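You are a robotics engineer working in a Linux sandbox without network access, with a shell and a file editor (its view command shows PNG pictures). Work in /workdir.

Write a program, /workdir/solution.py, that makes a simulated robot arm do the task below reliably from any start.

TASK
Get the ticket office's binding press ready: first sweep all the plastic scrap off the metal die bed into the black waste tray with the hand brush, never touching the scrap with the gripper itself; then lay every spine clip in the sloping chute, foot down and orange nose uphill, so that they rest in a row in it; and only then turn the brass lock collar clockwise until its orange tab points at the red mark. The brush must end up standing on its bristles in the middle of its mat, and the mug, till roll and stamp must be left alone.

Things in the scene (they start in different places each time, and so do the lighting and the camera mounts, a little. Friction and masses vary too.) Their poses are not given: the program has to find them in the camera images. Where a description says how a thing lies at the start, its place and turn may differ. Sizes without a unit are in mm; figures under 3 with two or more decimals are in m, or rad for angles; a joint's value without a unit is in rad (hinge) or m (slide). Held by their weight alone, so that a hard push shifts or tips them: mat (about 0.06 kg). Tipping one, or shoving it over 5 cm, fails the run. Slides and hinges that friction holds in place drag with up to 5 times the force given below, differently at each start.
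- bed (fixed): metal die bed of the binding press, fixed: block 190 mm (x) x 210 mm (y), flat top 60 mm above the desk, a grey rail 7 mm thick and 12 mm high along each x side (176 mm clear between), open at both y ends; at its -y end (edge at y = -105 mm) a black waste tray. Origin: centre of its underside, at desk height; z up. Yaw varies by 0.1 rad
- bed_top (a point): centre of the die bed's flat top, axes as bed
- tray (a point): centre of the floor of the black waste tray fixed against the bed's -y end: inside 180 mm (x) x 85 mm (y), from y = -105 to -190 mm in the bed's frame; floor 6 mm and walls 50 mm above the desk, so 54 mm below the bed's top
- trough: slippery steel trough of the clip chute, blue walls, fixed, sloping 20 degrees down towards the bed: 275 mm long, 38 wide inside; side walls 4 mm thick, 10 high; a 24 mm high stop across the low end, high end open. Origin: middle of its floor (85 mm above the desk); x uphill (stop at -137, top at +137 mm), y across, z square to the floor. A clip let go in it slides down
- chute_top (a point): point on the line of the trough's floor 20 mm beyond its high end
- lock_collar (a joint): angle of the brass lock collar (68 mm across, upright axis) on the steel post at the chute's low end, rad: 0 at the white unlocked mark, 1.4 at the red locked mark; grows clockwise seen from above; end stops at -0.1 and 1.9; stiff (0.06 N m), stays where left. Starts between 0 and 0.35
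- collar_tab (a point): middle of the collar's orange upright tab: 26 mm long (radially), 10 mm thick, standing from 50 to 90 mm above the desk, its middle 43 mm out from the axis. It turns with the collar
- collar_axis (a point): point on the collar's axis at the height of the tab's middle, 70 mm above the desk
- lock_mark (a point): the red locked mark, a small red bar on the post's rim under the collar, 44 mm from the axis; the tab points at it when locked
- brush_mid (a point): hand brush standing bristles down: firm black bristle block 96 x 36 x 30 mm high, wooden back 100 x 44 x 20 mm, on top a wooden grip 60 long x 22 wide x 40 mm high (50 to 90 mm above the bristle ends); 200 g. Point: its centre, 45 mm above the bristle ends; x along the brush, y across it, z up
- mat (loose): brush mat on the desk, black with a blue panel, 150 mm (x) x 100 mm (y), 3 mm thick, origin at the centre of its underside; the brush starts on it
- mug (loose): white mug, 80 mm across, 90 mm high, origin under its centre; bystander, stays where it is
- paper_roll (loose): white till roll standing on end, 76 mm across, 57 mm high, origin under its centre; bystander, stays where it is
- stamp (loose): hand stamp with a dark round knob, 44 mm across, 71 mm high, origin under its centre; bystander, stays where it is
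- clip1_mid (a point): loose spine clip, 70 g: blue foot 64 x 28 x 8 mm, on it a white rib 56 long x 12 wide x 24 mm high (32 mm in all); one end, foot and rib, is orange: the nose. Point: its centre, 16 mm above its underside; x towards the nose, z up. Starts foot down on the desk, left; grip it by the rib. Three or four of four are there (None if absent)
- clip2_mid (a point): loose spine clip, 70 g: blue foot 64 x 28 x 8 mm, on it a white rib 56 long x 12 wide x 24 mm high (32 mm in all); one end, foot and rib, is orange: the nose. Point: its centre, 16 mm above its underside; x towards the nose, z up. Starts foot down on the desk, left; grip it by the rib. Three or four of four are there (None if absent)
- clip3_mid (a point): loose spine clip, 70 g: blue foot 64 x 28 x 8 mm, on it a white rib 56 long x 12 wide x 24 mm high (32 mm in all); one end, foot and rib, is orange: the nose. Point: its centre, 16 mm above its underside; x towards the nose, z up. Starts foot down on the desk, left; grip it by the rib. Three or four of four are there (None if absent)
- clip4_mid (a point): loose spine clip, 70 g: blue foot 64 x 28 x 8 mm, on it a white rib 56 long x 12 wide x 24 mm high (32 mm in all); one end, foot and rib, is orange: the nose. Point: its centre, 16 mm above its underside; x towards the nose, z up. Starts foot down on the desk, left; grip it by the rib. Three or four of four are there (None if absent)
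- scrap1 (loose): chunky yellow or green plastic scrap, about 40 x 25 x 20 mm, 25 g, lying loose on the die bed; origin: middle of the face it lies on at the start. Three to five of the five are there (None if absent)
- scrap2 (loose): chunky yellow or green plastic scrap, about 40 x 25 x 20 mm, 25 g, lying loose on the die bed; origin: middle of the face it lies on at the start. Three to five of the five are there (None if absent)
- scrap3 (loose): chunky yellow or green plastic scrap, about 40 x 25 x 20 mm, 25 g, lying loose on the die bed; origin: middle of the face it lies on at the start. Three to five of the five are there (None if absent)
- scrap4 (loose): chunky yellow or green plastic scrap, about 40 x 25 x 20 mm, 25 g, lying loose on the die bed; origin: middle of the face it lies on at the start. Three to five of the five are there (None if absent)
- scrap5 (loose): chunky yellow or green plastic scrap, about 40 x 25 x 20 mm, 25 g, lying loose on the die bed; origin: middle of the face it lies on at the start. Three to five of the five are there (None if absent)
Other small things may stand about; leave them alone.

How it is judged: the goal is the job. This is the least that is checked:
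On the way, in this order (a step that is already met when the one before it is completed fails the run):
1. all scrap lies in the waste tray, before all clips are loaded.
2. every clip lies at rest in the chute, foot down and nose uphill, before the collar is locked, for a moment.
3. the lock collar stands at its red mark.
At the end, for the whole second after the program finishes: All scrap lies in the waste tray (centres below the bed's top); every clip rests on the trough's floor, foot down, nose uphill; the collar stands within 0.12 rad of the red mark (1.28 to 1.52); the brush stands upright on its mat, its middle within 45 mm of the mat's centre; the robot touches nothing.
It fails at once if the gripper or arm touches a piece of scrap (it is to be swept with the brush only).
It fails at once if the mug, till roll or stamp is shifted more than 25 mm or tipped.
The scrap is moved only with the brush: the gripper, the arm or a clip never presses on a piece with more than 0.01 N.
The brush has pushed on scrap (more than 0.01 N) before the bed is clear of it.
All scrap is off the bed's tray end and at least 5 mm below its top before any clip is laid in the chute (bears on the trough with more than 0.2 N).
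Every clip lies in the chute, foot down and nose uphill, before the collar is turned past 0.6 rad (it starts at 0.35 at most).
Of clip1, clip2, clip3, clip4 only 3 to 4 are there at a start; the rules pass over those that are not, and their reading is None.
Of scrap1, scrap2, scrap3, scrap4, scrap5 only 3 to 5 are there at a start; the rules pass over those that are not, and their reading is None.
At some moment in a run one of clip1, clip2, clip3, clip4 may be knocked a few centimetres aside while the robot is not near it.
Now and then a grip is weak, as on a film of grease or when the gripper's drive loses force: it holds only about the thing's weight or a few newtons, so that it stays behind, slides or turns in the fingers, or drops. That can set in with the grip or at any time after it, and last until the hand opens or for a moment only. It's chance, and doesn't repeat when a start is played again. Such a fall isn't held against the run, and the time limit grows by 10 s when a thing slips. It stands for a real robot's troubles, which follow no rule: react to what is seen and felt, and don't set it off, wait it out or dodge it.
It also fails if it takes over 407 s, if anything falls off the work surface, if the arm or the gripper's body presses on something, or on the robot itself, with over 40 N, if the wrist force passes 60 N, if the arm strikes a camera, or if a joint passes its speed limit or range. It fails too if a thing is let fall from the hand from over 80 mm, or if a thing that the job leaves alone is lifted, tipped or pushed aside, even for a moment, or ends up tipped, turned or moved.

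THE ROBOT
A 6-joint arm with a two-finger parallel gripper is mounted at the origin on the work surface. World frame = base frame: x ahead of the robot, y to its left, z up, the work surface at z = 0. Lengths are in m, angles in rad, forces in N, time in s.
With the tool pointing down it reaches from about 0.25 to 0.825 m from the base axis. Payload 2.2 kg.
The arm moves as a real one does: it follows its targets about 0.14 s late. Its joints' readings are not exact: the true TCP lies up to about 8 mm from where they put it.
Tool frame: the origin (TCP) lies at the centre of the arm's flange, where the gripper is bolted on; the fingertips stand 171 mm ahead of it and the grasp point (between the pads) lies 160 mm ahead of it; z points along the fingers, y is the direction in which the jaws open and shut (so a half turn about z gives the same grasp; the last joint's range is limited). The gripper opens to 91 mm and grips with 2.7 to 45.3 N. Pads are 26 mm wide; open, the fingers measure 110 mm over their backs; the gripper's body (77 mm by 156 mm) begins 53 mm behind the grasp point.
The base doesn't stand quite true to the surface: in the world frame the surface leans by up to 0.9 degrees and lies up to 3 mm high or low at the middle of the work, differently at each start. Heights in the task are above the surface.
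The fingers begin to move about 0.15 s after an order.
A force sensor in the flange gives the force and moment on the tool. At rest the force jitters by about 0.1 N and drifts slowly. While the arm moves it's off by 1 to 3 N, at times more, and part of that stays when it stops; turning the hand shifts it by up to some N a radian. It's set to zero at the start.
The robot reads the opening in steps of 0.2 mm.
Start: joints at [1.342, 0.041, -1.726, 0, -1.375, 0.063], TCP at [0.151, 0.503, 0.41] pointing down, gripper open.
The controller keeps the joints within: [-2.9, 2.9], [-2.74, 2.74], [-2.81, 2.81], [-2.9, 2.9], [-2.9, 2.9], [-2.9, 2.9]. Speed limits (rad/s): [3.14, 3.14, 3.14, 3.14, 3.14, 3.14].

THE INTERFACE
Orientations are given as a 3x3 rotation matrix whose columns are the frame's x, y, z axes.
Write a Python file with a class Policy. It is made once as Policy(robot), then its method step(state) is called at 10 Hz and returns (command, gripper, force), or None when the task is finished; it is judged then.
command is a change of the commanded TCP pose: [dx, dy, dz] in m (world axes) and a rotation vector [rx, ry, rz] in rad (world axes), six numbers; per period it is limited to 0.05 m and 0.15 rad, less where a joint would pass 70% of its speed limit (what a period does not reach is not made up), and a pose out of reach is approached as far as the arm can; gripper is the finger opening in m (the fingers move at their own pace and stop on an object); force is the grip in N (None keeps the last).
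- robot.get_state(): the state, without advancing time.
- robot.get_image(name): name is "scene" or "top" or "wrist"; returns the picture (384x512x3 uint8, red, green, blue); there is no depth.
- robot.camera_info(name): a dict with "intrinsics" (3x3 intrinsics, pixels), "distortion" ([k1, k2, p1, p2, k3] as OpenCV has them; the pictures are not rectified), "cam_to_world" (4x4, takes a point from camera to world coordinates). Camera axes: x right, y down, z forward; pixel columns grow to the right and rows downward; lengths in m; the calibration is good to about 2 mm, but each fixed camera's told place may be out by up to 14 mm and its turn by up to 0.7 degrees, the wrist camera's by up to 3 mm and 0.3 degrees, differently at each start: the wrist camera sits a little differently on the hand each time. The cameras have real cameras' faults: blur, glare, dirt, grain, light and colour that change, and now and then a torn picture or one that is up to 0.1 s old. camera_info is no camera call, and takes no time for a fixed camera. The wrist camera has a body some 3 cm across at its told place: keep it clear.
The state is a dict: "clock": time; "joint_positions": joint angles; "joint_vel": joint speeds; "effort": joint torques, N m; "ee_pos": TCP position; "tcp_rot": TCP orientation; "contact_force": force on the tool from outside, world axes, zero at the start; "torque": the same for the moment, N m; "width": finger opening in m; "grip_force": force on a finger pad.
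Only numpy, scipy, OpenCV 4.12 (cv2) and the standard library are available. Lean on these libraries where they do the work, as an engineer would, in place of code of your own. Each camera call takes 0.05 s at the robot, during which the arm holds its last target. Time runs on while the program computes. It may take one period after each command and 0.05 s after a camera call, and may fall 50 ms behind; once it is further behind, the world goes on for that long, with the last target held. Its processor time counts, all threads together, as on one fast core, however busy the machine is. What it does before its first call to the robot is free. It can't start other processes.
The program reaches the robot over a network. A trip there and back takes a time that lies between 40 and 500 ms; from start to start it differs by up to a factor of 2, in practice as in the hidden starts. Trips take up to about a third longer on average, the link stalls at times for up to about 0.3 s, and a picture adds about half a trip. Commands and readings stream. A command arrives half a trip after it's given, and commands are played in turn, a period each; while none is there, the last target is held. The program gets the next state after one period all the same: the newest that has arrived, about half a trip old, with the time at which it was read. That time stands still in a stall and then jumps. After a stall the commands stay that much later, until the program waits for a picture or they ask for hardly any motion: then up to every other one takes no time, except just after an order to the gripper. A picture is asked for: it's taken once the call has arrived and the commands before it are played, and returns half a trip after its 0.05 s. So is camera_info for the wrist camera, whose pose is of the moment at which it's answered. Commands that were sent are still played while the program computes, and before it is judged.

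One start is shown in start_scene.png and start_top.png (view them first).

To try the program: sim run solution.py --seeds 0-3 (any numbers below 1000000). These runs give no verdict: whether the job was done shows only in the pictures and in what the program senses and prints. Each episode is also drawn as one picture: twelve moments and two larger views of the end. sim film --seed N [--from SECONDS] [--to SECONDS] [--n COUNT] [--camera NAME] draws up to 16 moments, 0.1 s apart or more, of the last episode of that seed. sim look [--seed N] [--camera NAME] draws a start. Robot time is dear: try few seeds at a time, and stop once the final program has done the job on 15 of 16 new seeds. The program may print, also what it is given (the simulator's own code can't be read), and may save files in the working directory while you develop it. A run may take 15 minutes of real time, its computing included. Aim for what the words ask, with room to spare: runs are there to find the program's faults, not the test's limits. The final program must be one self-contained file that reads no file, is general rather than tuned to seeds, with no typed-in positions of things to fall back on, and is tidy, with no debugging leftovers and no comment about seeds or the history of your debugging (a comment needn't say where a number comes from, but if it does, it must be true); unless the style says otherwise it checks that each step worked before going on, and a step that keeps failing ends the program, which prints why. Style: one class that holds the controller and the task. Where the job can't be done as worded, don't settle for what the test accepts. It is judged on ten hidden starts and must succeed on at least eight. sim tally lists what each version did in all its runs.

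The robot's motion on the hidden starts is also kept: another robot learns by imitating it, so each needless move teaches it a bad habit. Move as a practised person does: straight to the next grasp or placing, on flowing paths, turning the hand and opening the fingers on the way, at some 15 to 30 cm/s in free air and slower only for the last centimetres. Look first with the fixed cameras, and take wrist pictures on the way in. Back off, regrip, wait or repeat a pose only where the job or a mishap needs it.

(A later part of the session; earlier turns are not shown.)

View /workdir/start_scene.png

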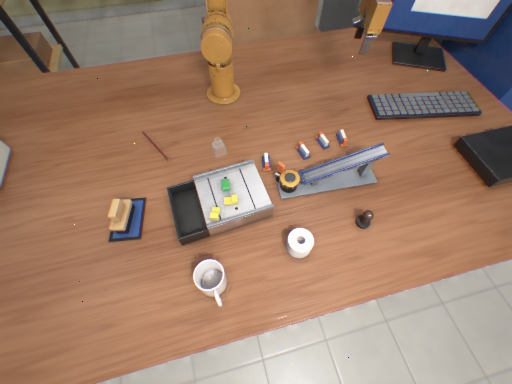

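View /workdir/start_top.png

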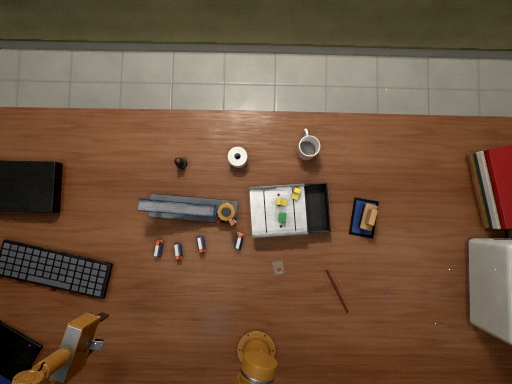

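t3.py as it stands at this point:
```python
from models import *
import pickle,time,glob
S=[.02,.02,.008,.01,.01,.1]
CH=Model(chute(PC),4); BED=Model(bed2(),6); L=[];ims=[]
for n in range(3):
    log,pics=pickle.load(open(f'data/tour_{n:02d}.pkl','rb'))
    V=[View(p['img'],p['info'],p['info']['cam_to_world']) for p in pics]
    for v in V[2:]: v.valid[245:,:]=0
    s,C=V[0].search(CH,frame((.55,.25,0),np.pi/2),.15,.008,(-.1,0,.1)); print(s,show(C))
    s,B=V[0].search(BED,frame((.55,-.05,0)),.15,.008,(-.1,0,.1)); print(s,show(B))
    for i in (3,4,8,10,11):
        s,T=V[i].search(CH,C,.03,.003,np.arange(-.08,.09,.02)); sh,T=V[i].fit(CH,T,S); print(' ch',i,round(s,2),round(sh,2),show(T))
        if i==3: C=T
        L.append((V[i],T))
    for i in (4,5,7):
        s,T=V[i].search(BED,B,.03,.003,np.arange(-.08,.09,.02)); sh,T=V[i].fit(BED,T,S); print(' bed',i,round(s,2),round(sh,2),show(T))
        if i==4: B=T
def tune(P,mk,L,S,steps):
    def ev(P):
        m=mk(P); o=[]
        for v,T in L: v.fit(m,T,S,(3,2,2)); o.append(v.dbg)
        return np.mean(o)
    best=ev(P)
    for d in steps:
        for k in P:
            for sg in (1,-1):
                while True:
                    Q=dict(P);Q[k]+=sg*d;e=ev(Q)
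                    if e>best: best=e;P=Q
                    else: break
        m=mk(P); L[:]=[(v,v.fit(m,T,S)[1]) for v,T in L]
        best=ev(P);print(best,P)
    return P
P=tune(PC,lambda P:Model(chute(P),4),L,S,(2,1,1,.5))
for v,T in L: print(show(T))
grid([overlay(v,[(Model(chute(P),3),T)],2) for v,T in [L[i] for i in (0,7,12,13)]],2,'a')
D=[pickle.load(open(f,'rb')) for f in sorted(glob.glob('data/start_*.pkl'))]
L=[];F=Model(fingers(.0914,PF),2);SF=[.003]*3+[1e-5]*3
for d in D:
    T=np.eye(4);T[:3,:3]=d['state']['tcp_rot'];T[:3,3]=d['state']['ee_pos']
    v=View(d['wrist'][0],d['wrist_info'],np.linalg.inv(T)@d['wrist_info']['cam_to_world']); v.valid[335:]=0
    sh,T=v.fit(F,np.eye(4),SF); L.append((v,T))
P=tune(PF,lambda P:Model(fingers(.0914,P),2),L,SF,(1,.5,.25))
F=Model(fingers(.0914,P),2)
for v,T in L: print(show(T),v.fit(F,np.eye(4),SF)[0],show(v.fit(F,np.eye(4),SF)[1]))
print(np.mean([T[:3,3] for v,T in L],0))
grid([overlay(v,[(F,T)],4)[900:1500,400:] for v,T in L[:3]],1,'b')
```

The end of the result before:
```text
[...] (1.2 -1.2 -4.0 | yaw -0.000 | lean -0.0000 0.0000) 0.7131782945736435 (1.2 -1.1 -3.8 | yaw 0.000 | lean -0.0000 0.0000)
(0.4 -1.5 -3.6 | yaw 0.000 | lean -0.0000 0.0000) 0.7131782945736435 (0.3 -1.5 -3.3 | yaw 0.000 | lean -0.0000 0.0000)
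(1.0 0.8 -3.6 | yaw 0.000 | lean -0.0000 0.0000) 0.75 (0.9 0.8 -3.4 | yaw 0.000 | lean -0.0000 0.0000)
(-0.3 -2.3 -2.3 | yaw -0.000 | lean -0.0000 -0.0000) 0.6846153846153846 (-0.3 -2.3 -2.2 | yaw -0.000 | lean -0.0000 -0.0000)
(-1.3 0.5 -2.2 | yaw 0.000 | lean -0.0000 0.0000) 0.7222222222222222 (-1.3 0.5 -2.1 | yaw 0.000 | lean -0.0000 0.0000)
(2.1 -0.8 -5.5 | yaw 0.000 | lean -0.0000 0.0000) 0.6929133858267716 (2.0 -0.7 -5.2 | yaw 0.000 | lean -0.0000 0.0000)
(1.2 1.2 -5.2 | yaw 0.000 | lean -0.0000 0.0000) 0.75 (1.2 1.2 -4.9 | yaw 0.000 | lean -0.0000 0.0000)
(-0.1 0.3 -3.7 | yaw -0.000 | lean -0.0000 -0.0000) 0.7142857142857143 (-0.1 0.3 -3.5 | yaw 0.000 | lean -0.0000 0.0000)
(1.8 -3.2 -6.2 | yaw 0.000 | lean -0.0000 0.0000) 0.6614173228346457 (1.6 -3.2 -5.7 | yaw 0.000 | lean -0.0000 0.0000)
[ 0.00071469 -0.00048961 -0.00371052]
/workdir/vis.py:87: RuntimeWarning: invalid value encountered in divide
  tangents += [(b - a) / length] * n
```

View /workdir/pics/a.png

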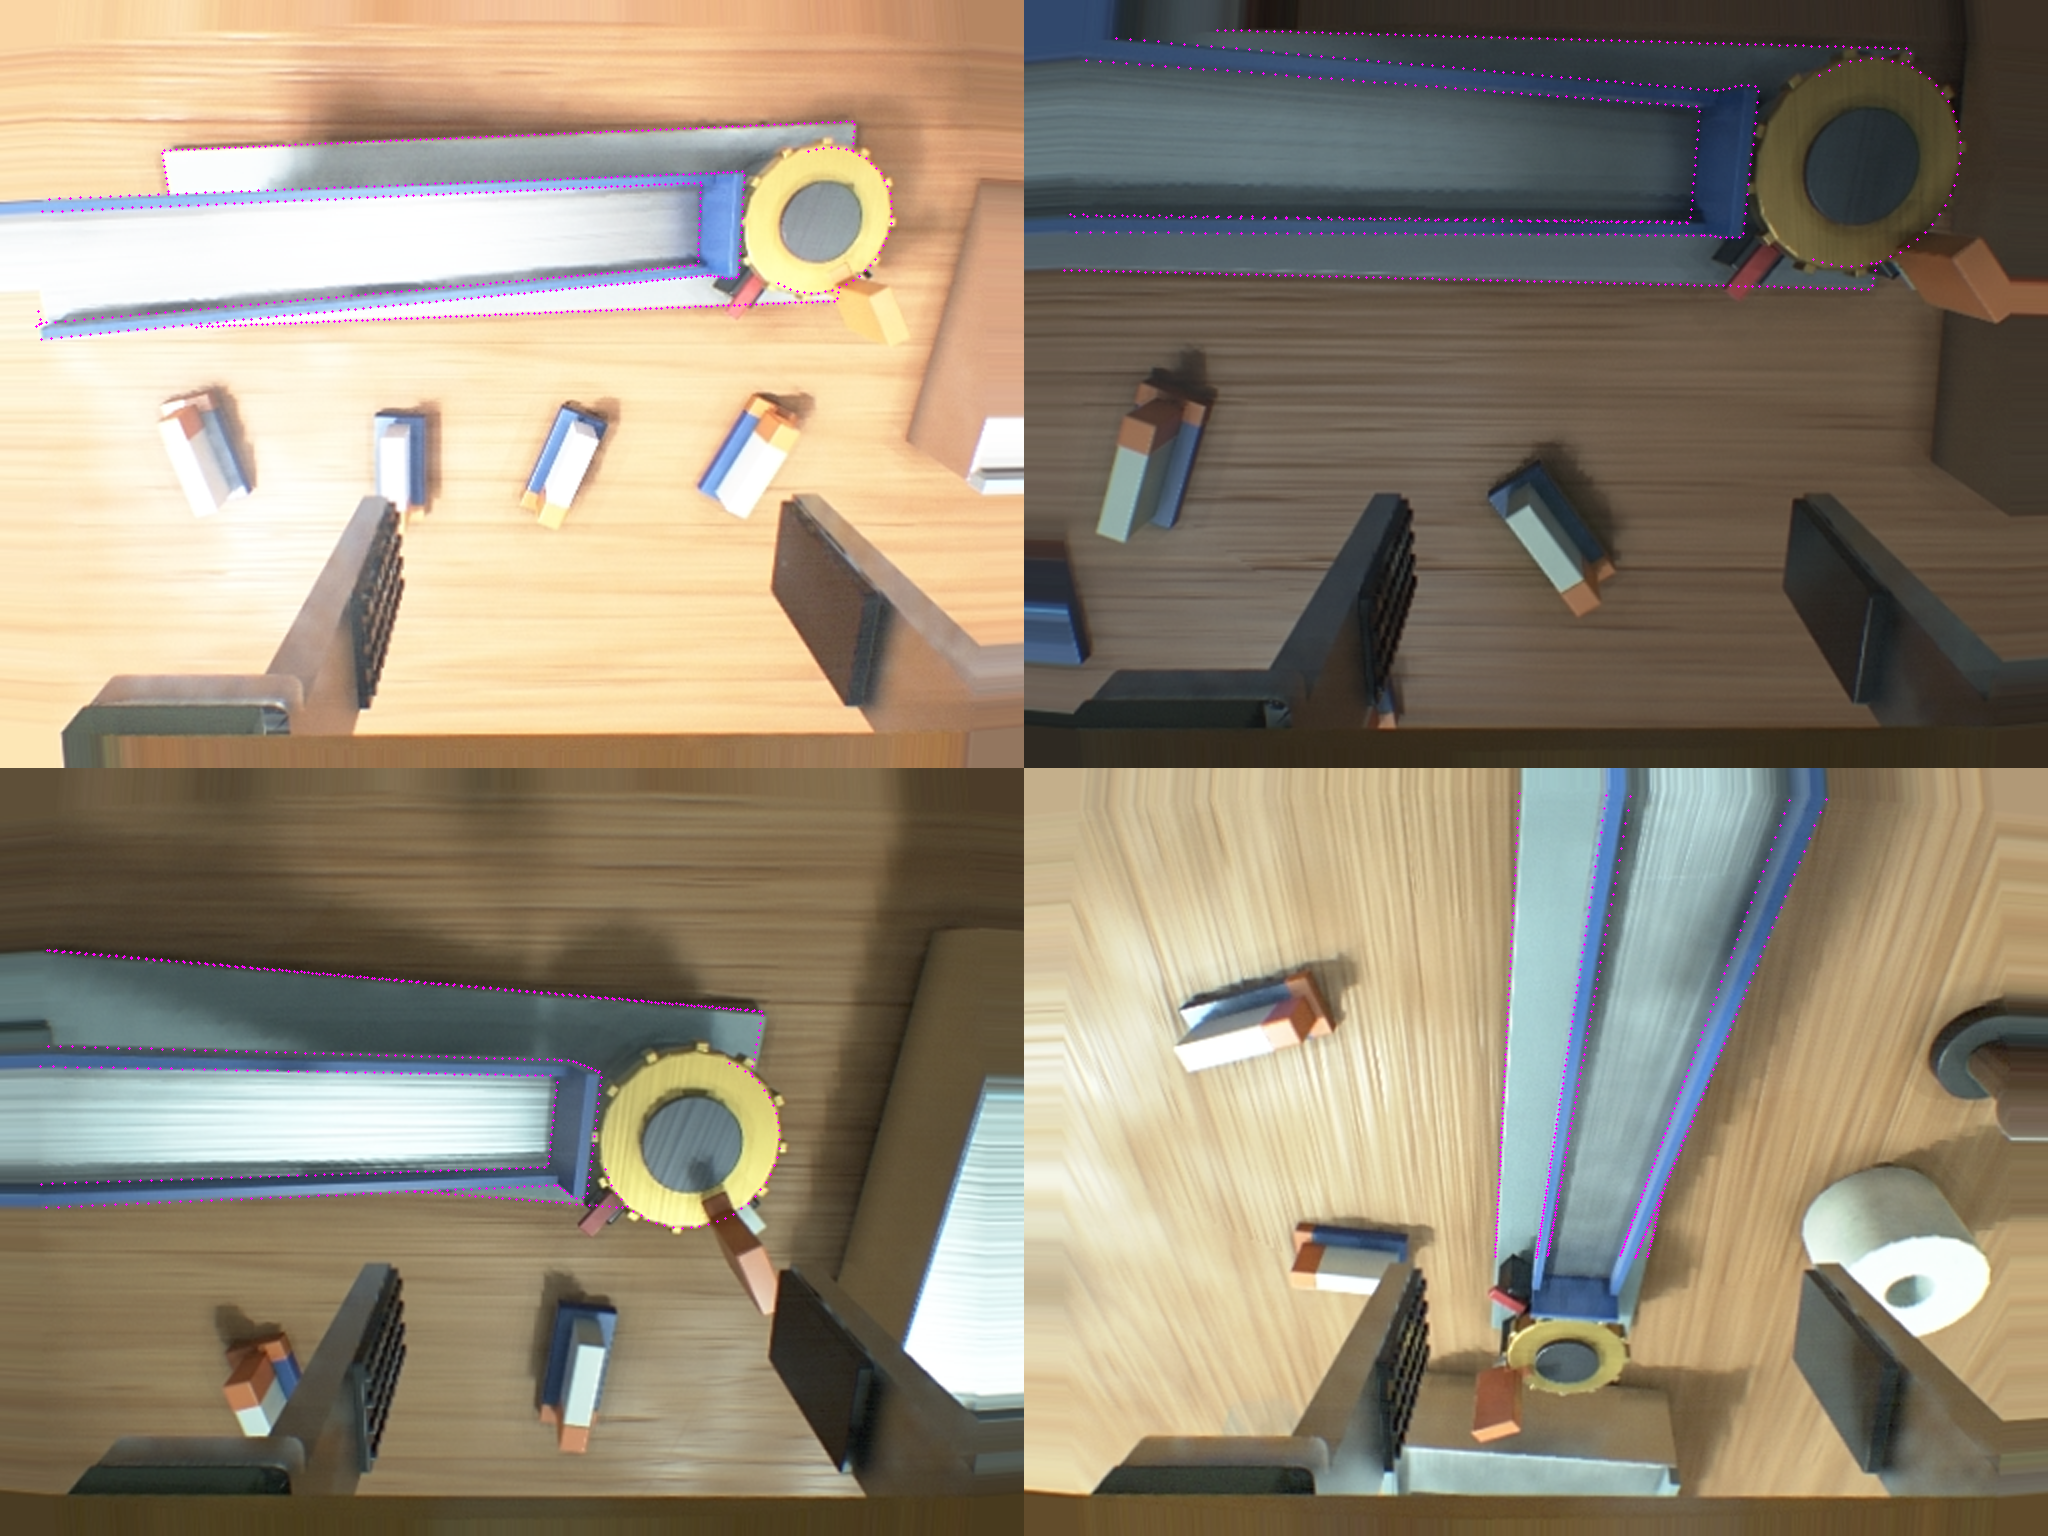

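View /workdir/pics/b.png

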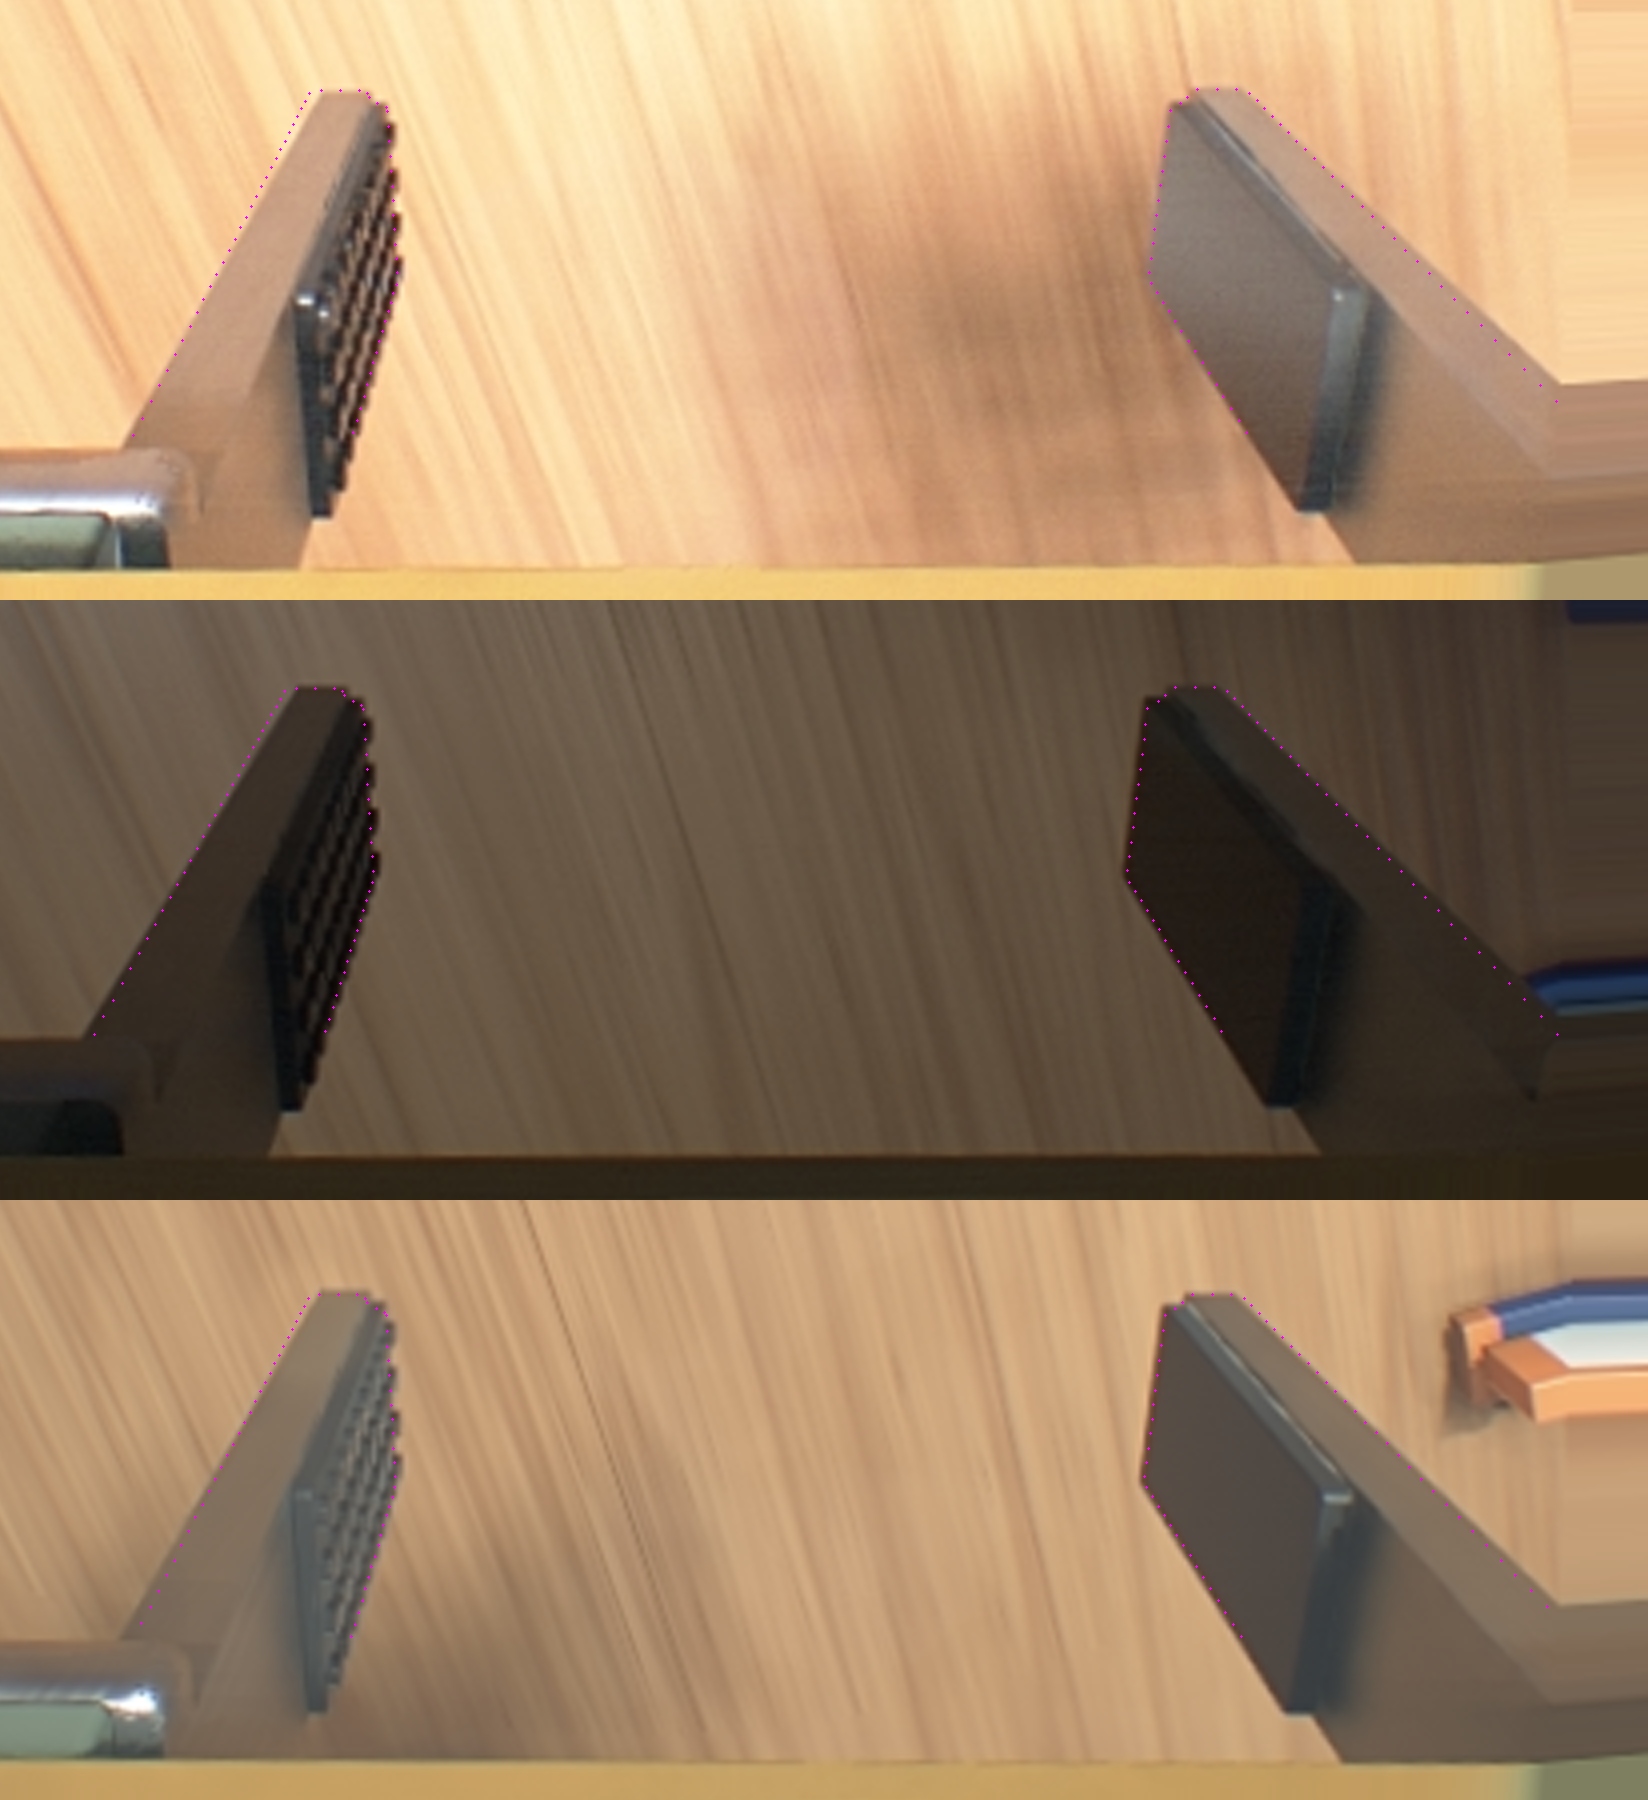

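```bash
cd /workdir; cat >> models.py <<'E'
def chute(P):
    return [box(137.5,19,(-2,0),STEEL,T=TROUGH)]+[box(137.5,(19*s,23*s),(-2,10),BLUE,T=TROUGH) for s in (-1,1)]+[box((-143,-137.5),23,(-2,24),BLUE,T=TROUGH),
      box((-214,134),45,(0,6),GREY),disc(P['cx'],0,32,(6,48),DARK,outlined=False),disc(P['cx'],0,P['cr'],(P['cz']-14,P['cz']),BRASS),disc(P['cx'],0,P['kr'],(P['kz']-.3,P['kz']),DARK)]
PC=dict(cx=-177,cr=32,cz=61,kr=18,kz=65)
ACROSS=np.array([[0,0,1,0],[1,0,0,0],[0,1,0,0],[0,0,0,1.]])
def fingers(w,P):
    h=w*500; out=[]
    for turn in (0,np.pi):
        T=frame(yaw=turn)
        out+=[Prism([(h+P['pt'],125),(h+P['fr'],125),(h+P['fb'],P['fz']),(h+P['pt'],P['fz'])],-P['fx'],P['fx'],FINGER,T=T@ACROSS),box(P['px'],(h+P['p0'],h+P['pt']),(135,P['pz']),FINGER,T=T)]
    return out
PF=dict(fx=13,pt=3.5,fb=9.5,fr=12,px=12,pz=170,fz=171,p0=1)
def clip2(P,**k): return [box((-32,P['a']),14,(0,8),BLUE,**k),box((P['a'],32),14,(0,8),ORANGE,**k),box((-28,P['b']),6,(8,32),WHITE,**k),box((P['b'],28),6,(8,32),ORANGE,**k)]
E
python3 - <<'E'
s=open('t3.py').read()
s=s.replace("(2,1,1,.5))","(1,.5))").replace("SF=[.003]*3+[1e-5]*3","SF=[.003,.003,.0004]+[1e-5]*3")
s=s.replace("v.fit(m,T,S,(3,2,2));","v.fit(m,T,S,(3,2,2),prior=np.eye(4) if S[0]<.004 else None);").replace("v.fit(m,T,S)[1]","v.fit(m,T,S,prior=np.eye(4) if S[0]<.004 else None)[1]")
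s=s.replace("F=Model(fingers(.0914,P),2)\n","F=Model(fingers(.0914,P),2);SF[2]=.002\n")
s+='''
CL=Model(clip2(dict(a=20,b=16)),2,margin=8);L=[];ims=[]
for n,z in enumerate((.013,.007,.004)):
    log,pics=pickle.load(open(f'data/tour_{n:02d}.pkl','rb'))
    for i in (3,9):
        p=pics[i];v=View(p['img'],p['info'],p['info']['cam_to_world']);v.valid[335:]=0
        T=np.eye(4);T[:3,:3]=p['R'];T[:3,3]=p['P'];v.hide(F,T); ms=[]
        v0=View(p['img'],p['info'],p['info']['cam_to_world'])
        for k in range(5):
            s,T=v.search(CL,frame((.43,.25,z)),(.09,.2),.005,np.arange(0,6.28,.3),150)
            sh,T=v.fit(CL,T,[.01,.01,.004,.003,.003,.2]);print(n,i,round(s,2),round(sh,2),show(T))
            if s>.55: L.append((v0,T));ms.append((CL,T))
            v.hide(CL,T)
        ims.append(overlay(v0,ms,2))
grid(ims,2,'c')
tune(dict(a=20,b=16),lambda P:Model(clip2(P),1),L,[.01,.01,.004,.003,.003,.2],(2,1))
'''
open('t3.py','w').write(s)
E
python3 t3.py | tail -n +31
```

View /workdir/pics/c.png

```text
0.6706139924669549 {'cx': -176, 'cr': 33, 'cz': 63, 'kr': 18, 'kz': 63}
0.6762130095795791 {'cx': -176.5, 'cr': 33.5, 'cz': 63, 'kr': 18, 'kz': 63}
(559.4 309.1 14.3 | yaw 1.610 | lean -0.0009 -0.0118)
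(564.1 304.9 13.7 | yaw 1.614 | lean -0.0035 -0.0048)
(561.8 306.7 12.9 | yaw 1.612 | lean -0.0066 -0.0008)
(561.2 310.1 14.3 | yaw 1.612 | lean 0.0029 -0.0113)
(558.6 309.5 11.7 | yaw 1.587 | lean -0.0048 -0.0244)
(618.4 210.7 3.5 | yaw 1.547 | lean 0.0249 0.0102)
(623.7 207.2 13.9 | yaw 1.548 | lean 0.0128 -0.0087)
(621.5 211.3 8.5 | yaw 1.546 | lean 0.0111 -0.0032)
(619.0 209.2 5.0 | yaw 1.551 | lean 0.0105 -0.0126)
(616.8 209.7 6.2 | yaw 1.542 | lean 0.0135 -0.0037)
(558.9 251.0 3.4 | yaw 1.488 | lean -0.0093 -0.0104)
(564.8 247.1 7.1 | yaw 1.490 | lean -0.0152 -0.0209)
(562.2 251.1 4.5 | yaw 1.487 | lean -0.0090 -0.0083)
(563.3 251.7 1.7 | yaw 1.497 | lean -0.0032 0.0106)
(557.8 250.2 2.4 | yaw 1.481 | lean -0.0059 -0.0147)
0.5769404809188226 {'fx': 13, 'pt': 3.5, 'fb': 9.5, 'fr': 11, 'px': 12, 'pz': 170, 'fz': 171, 'p0': 1}
0.5764510985779929 {'fx': 13, 'pt': 3.5, 'fb': 9.5, 'fr': 11, 'px': 12, 'pz': 170, 'fz': 170.5, 'p0': 1}
0.5968914851473148 {'fx': 13.25, 'pt': 3.75, 'fb': 9.25, 'fr': 10.75, 'px': 12.25, 'pz': 170, 'fz': 170.5, 'p0': 1}
(-1.9 0.9 -0.0 | yaw -0.000 | lean -0.0000 -0.0000) 0.5952380952380952 (-1.9 0.9 -0.0 | yaw -0.000 | lean -0.0000 -0.0000)
(-1.8 -1.9 -0.1 | yaw 0.000 | lean -0.0000 -0.0000) 0.8359375 (-1.7 -1.9 -0.3 | yaw 0.000 | lean -0.0000 -0.0000)
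(-2.9 0.5 0.1 | yaw 0.000 | lean -0.0000 0.0000) 0.8548387096774194 (-2.9 0.5 0.3 | yaw 0.000 | lean -0.0000 0.0000)
(-0.3 0.3 -0.2 | yaw 0.000 | lean -0.0000 0.0000) 0.8359375 (-0.3 0.3 -1.1 | yaw 0.000 | lean -0.0000 -0.0000)
(0.1 0.2 0.0 | yaw 0.000 | lean 0.0000 -0.0000) 0.8043478260869565 (-0.0 0.2 2.6 | yaw -0.000 | lean 0.0000 -0.0000)
(1.8 0.6 0.2 | yaw -0.000 | lean 0.0000 -0.0000) 0.8071428571428572 (1.6 0.7 1.2 | yaw -0.000 | lean 0.0000 -0.0000)
(-0.7 1.1 -0.2 | yaw 0.000 | lean -0.0000 0.0000) 0.8515625 (-0.6 1.1 -1.6 | yaw 0.000 | lean -0.0000 0.0000)
(-0.6 -0.6 -0.1 | yaw -0.000 | lean -0.0000 -0.0000) 0.8515625 (-0.5 -0.6 -0.3 | yaw -0.000 | lean -0.0000 -0.0000)
(-1.4 -1.1 -0.0 | yaw 0.000 | lean -0.0000 -0.0000) 0.84375 (-1.4 -1.1 -0.2 | yaw 0.000 | lean -0.0000 -0.0000)
(-0.6 1.3 -0.0 | yaw 0.000 | lean -0.0000 0.0000) 0.8515625 (-0.6 1.3 -0.1 | yaw 0.000 | lean -0.0000 -0.0000)
(-2.0 -1.9 0.2 | yaw -0.000 | lean -0.0000 -0.0000) 0.796875 (-2.1 -1.9 1.0 | yaw -0.000 | lean -0.0000 -0.0000)
(-2.9 0.9 0.2 | yaw -0.000 | lean -0.0000 -0.0000) 0.8412698412698413 (-2.9 1.0 1.1 | yaw -0.000 | lean -0.0000 -0.0000)
(0.3 -0.1 -0.2 | yaw 0.000 | lean -0.0000 0.0000) 0.84375 (0.4 -0.2 -1.7 | yaw 0.000 | lean -0.0000 -0.0000)
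(-0.6 1.7 -0.2 | yaw 0.000 | lean 0.0000 0.0000) 0.796875 (-0.5 1.6 -1.6 | yaw 0.000 | lean 0.0000 0.0000)
(-1.9 0.8 -0.1 | yaw -0.000 | lean -0.0000 -0.0000) 0.8492063492063492 (-1.9 0.8 -0.2 | yaw -0.000 | lean -0.0000 -0.0000)
(-0.2 -2.7 -0.2 | yaw -0.000 | lean -0.0000 -0.0000) 0.796875 (-0.1 -2.7 -2.1 | yaw 0.000 | lean -0.0000 -0.0000)
[-9.84258645e-04  6.14407400e-08 -4.58128751e-05]
0 3 0.75 0.71 (432.5 132.0 10.7 | yaw -0.445 | lean -0.0001 0.0001)
0 3 0.71 0.65 (427.1 239.0 10.5 | yaw 2.768 | lean 0.0002 -0.0003)
0 3 0.68 0.85 (424.8 333.9 13.9 | yaw 3.099 | lean -0.0000 -0.0003)
0 3 0.47 0.57 (438.0 446.7 12.4 | yaw 0.250 | lean 0.0001 -0.0001)
0 3 0.46 0.13 (521.5 242.4 12.7 | yaw 1.914 | lean -0.0000 -0.0000)
0 9 0.71 0.7 (435.2 131.8 14.7 | yaw -0.455 | lean -0.0000 0.0003)
0 9 0.7 0.63 (427.1 238.5 13.3 | yaw 2.771 | lean 0.0000 -0.0001)
0 9 0.58 0.13 (518.7 110.6 12.5 | yaw -1.404 | lean 0.0000 -0.0000)
0 9 0.47 0.44 (425.2 333.6 14.7 | yaw 3.111 | lean 0.0001 0.0000)
0 9 0.44 0.31 (513.8 380.7 12.9 | yaw -2.025 | lean -0.0001 0.0000)
1 3 0.72 0.77 (378.9 226.0 10.4 | yaw -3.050 | lean 0.0001 -0.0002)
1 3 0.71 0.84 (495.9 305.8 11.5 | yaw -0.392 | lean -0.0001 0.0001)
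1 3 0.67 0.78 (456.9 131.7 11.9 | yaw -2.544 | lean 0.0004 -0.0003)
1 3 0.49 0.82 (417.1 374.8 8.0 | yaw 0.058 | lean -0.0001 -0.0001)
1 3 0.29 0.11 (448.6 294.4 7.2 | yaw -1.162 | lean -0.0000 0.0000)
1 9 0.66 0.84 (378.4 224.8 9.3 | yaw -3.053 | lean 0.0002 -0.0002)
1 9 0.65 0.76 (456.3 130.3 10.4 | yaw -2.545 | lean 0.0009 -0.0006)
1 9 0.64 0.77 (493.2 308.1 2.2 | yaw -0.399 | lean -0.0002 -0.0003)
1 9 0.6 0.5 (416.3 376.9 4.5 | yaw -0.009 | lean -0.0003 -0.0003)
1 9 0.36 0.1 (341.7 240.1 6.8 | yaw -1.762 | lean 0.0000 0.0000)
2 3 0.78 0.72 (434.7 437.1 2.2 | yaw 0.606 | lean -0.0002 -0.0004)
2 3 0.75 0.85 (399.4 255.8 4.6 | yaw 0.252 | lean -0.0003 0.0000)
2 3 0.61 0.51 (429.8 104.9 3.2 | yaw -0.143 | lean -0.0000 0.0002)
2 3 0.54 0.19 (516.7 416.4 3.3 | yaw 1.542 | lean 0.0000 -0.0000)
2 3 0.54 0.15 (510.4 418.2 4.6 | yaw -3.090 | lean 0.0000 0.0000)
2 9 0.82 0.67 (397.9 254.6 1.3 | yaw 0.247 | lean -0.0005 -0.0004)
2 9 0.58 0.5 (428.8 103.2 -0.7 | yaw -0.140 | lean -0.0001 0.0004)
2 9 0.52 0.17 (493.6 52.7 3.7 | yaw -1.545 | lean 0.0000 0.0000)
2 9 0.5 0.11 (517.3 149.5 3.3 | yaw -2.730 | lean 0.0000 0.0000)
2 9 0.6 0.3 (504.6 143.5 3.5 | yaw 3.049 | lean -0.0000 -0.0000)
0.5847499943616998 {'a': 22, 'b': 14}
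0.6049890269763152 {'a': 21, 'b': 14}
```

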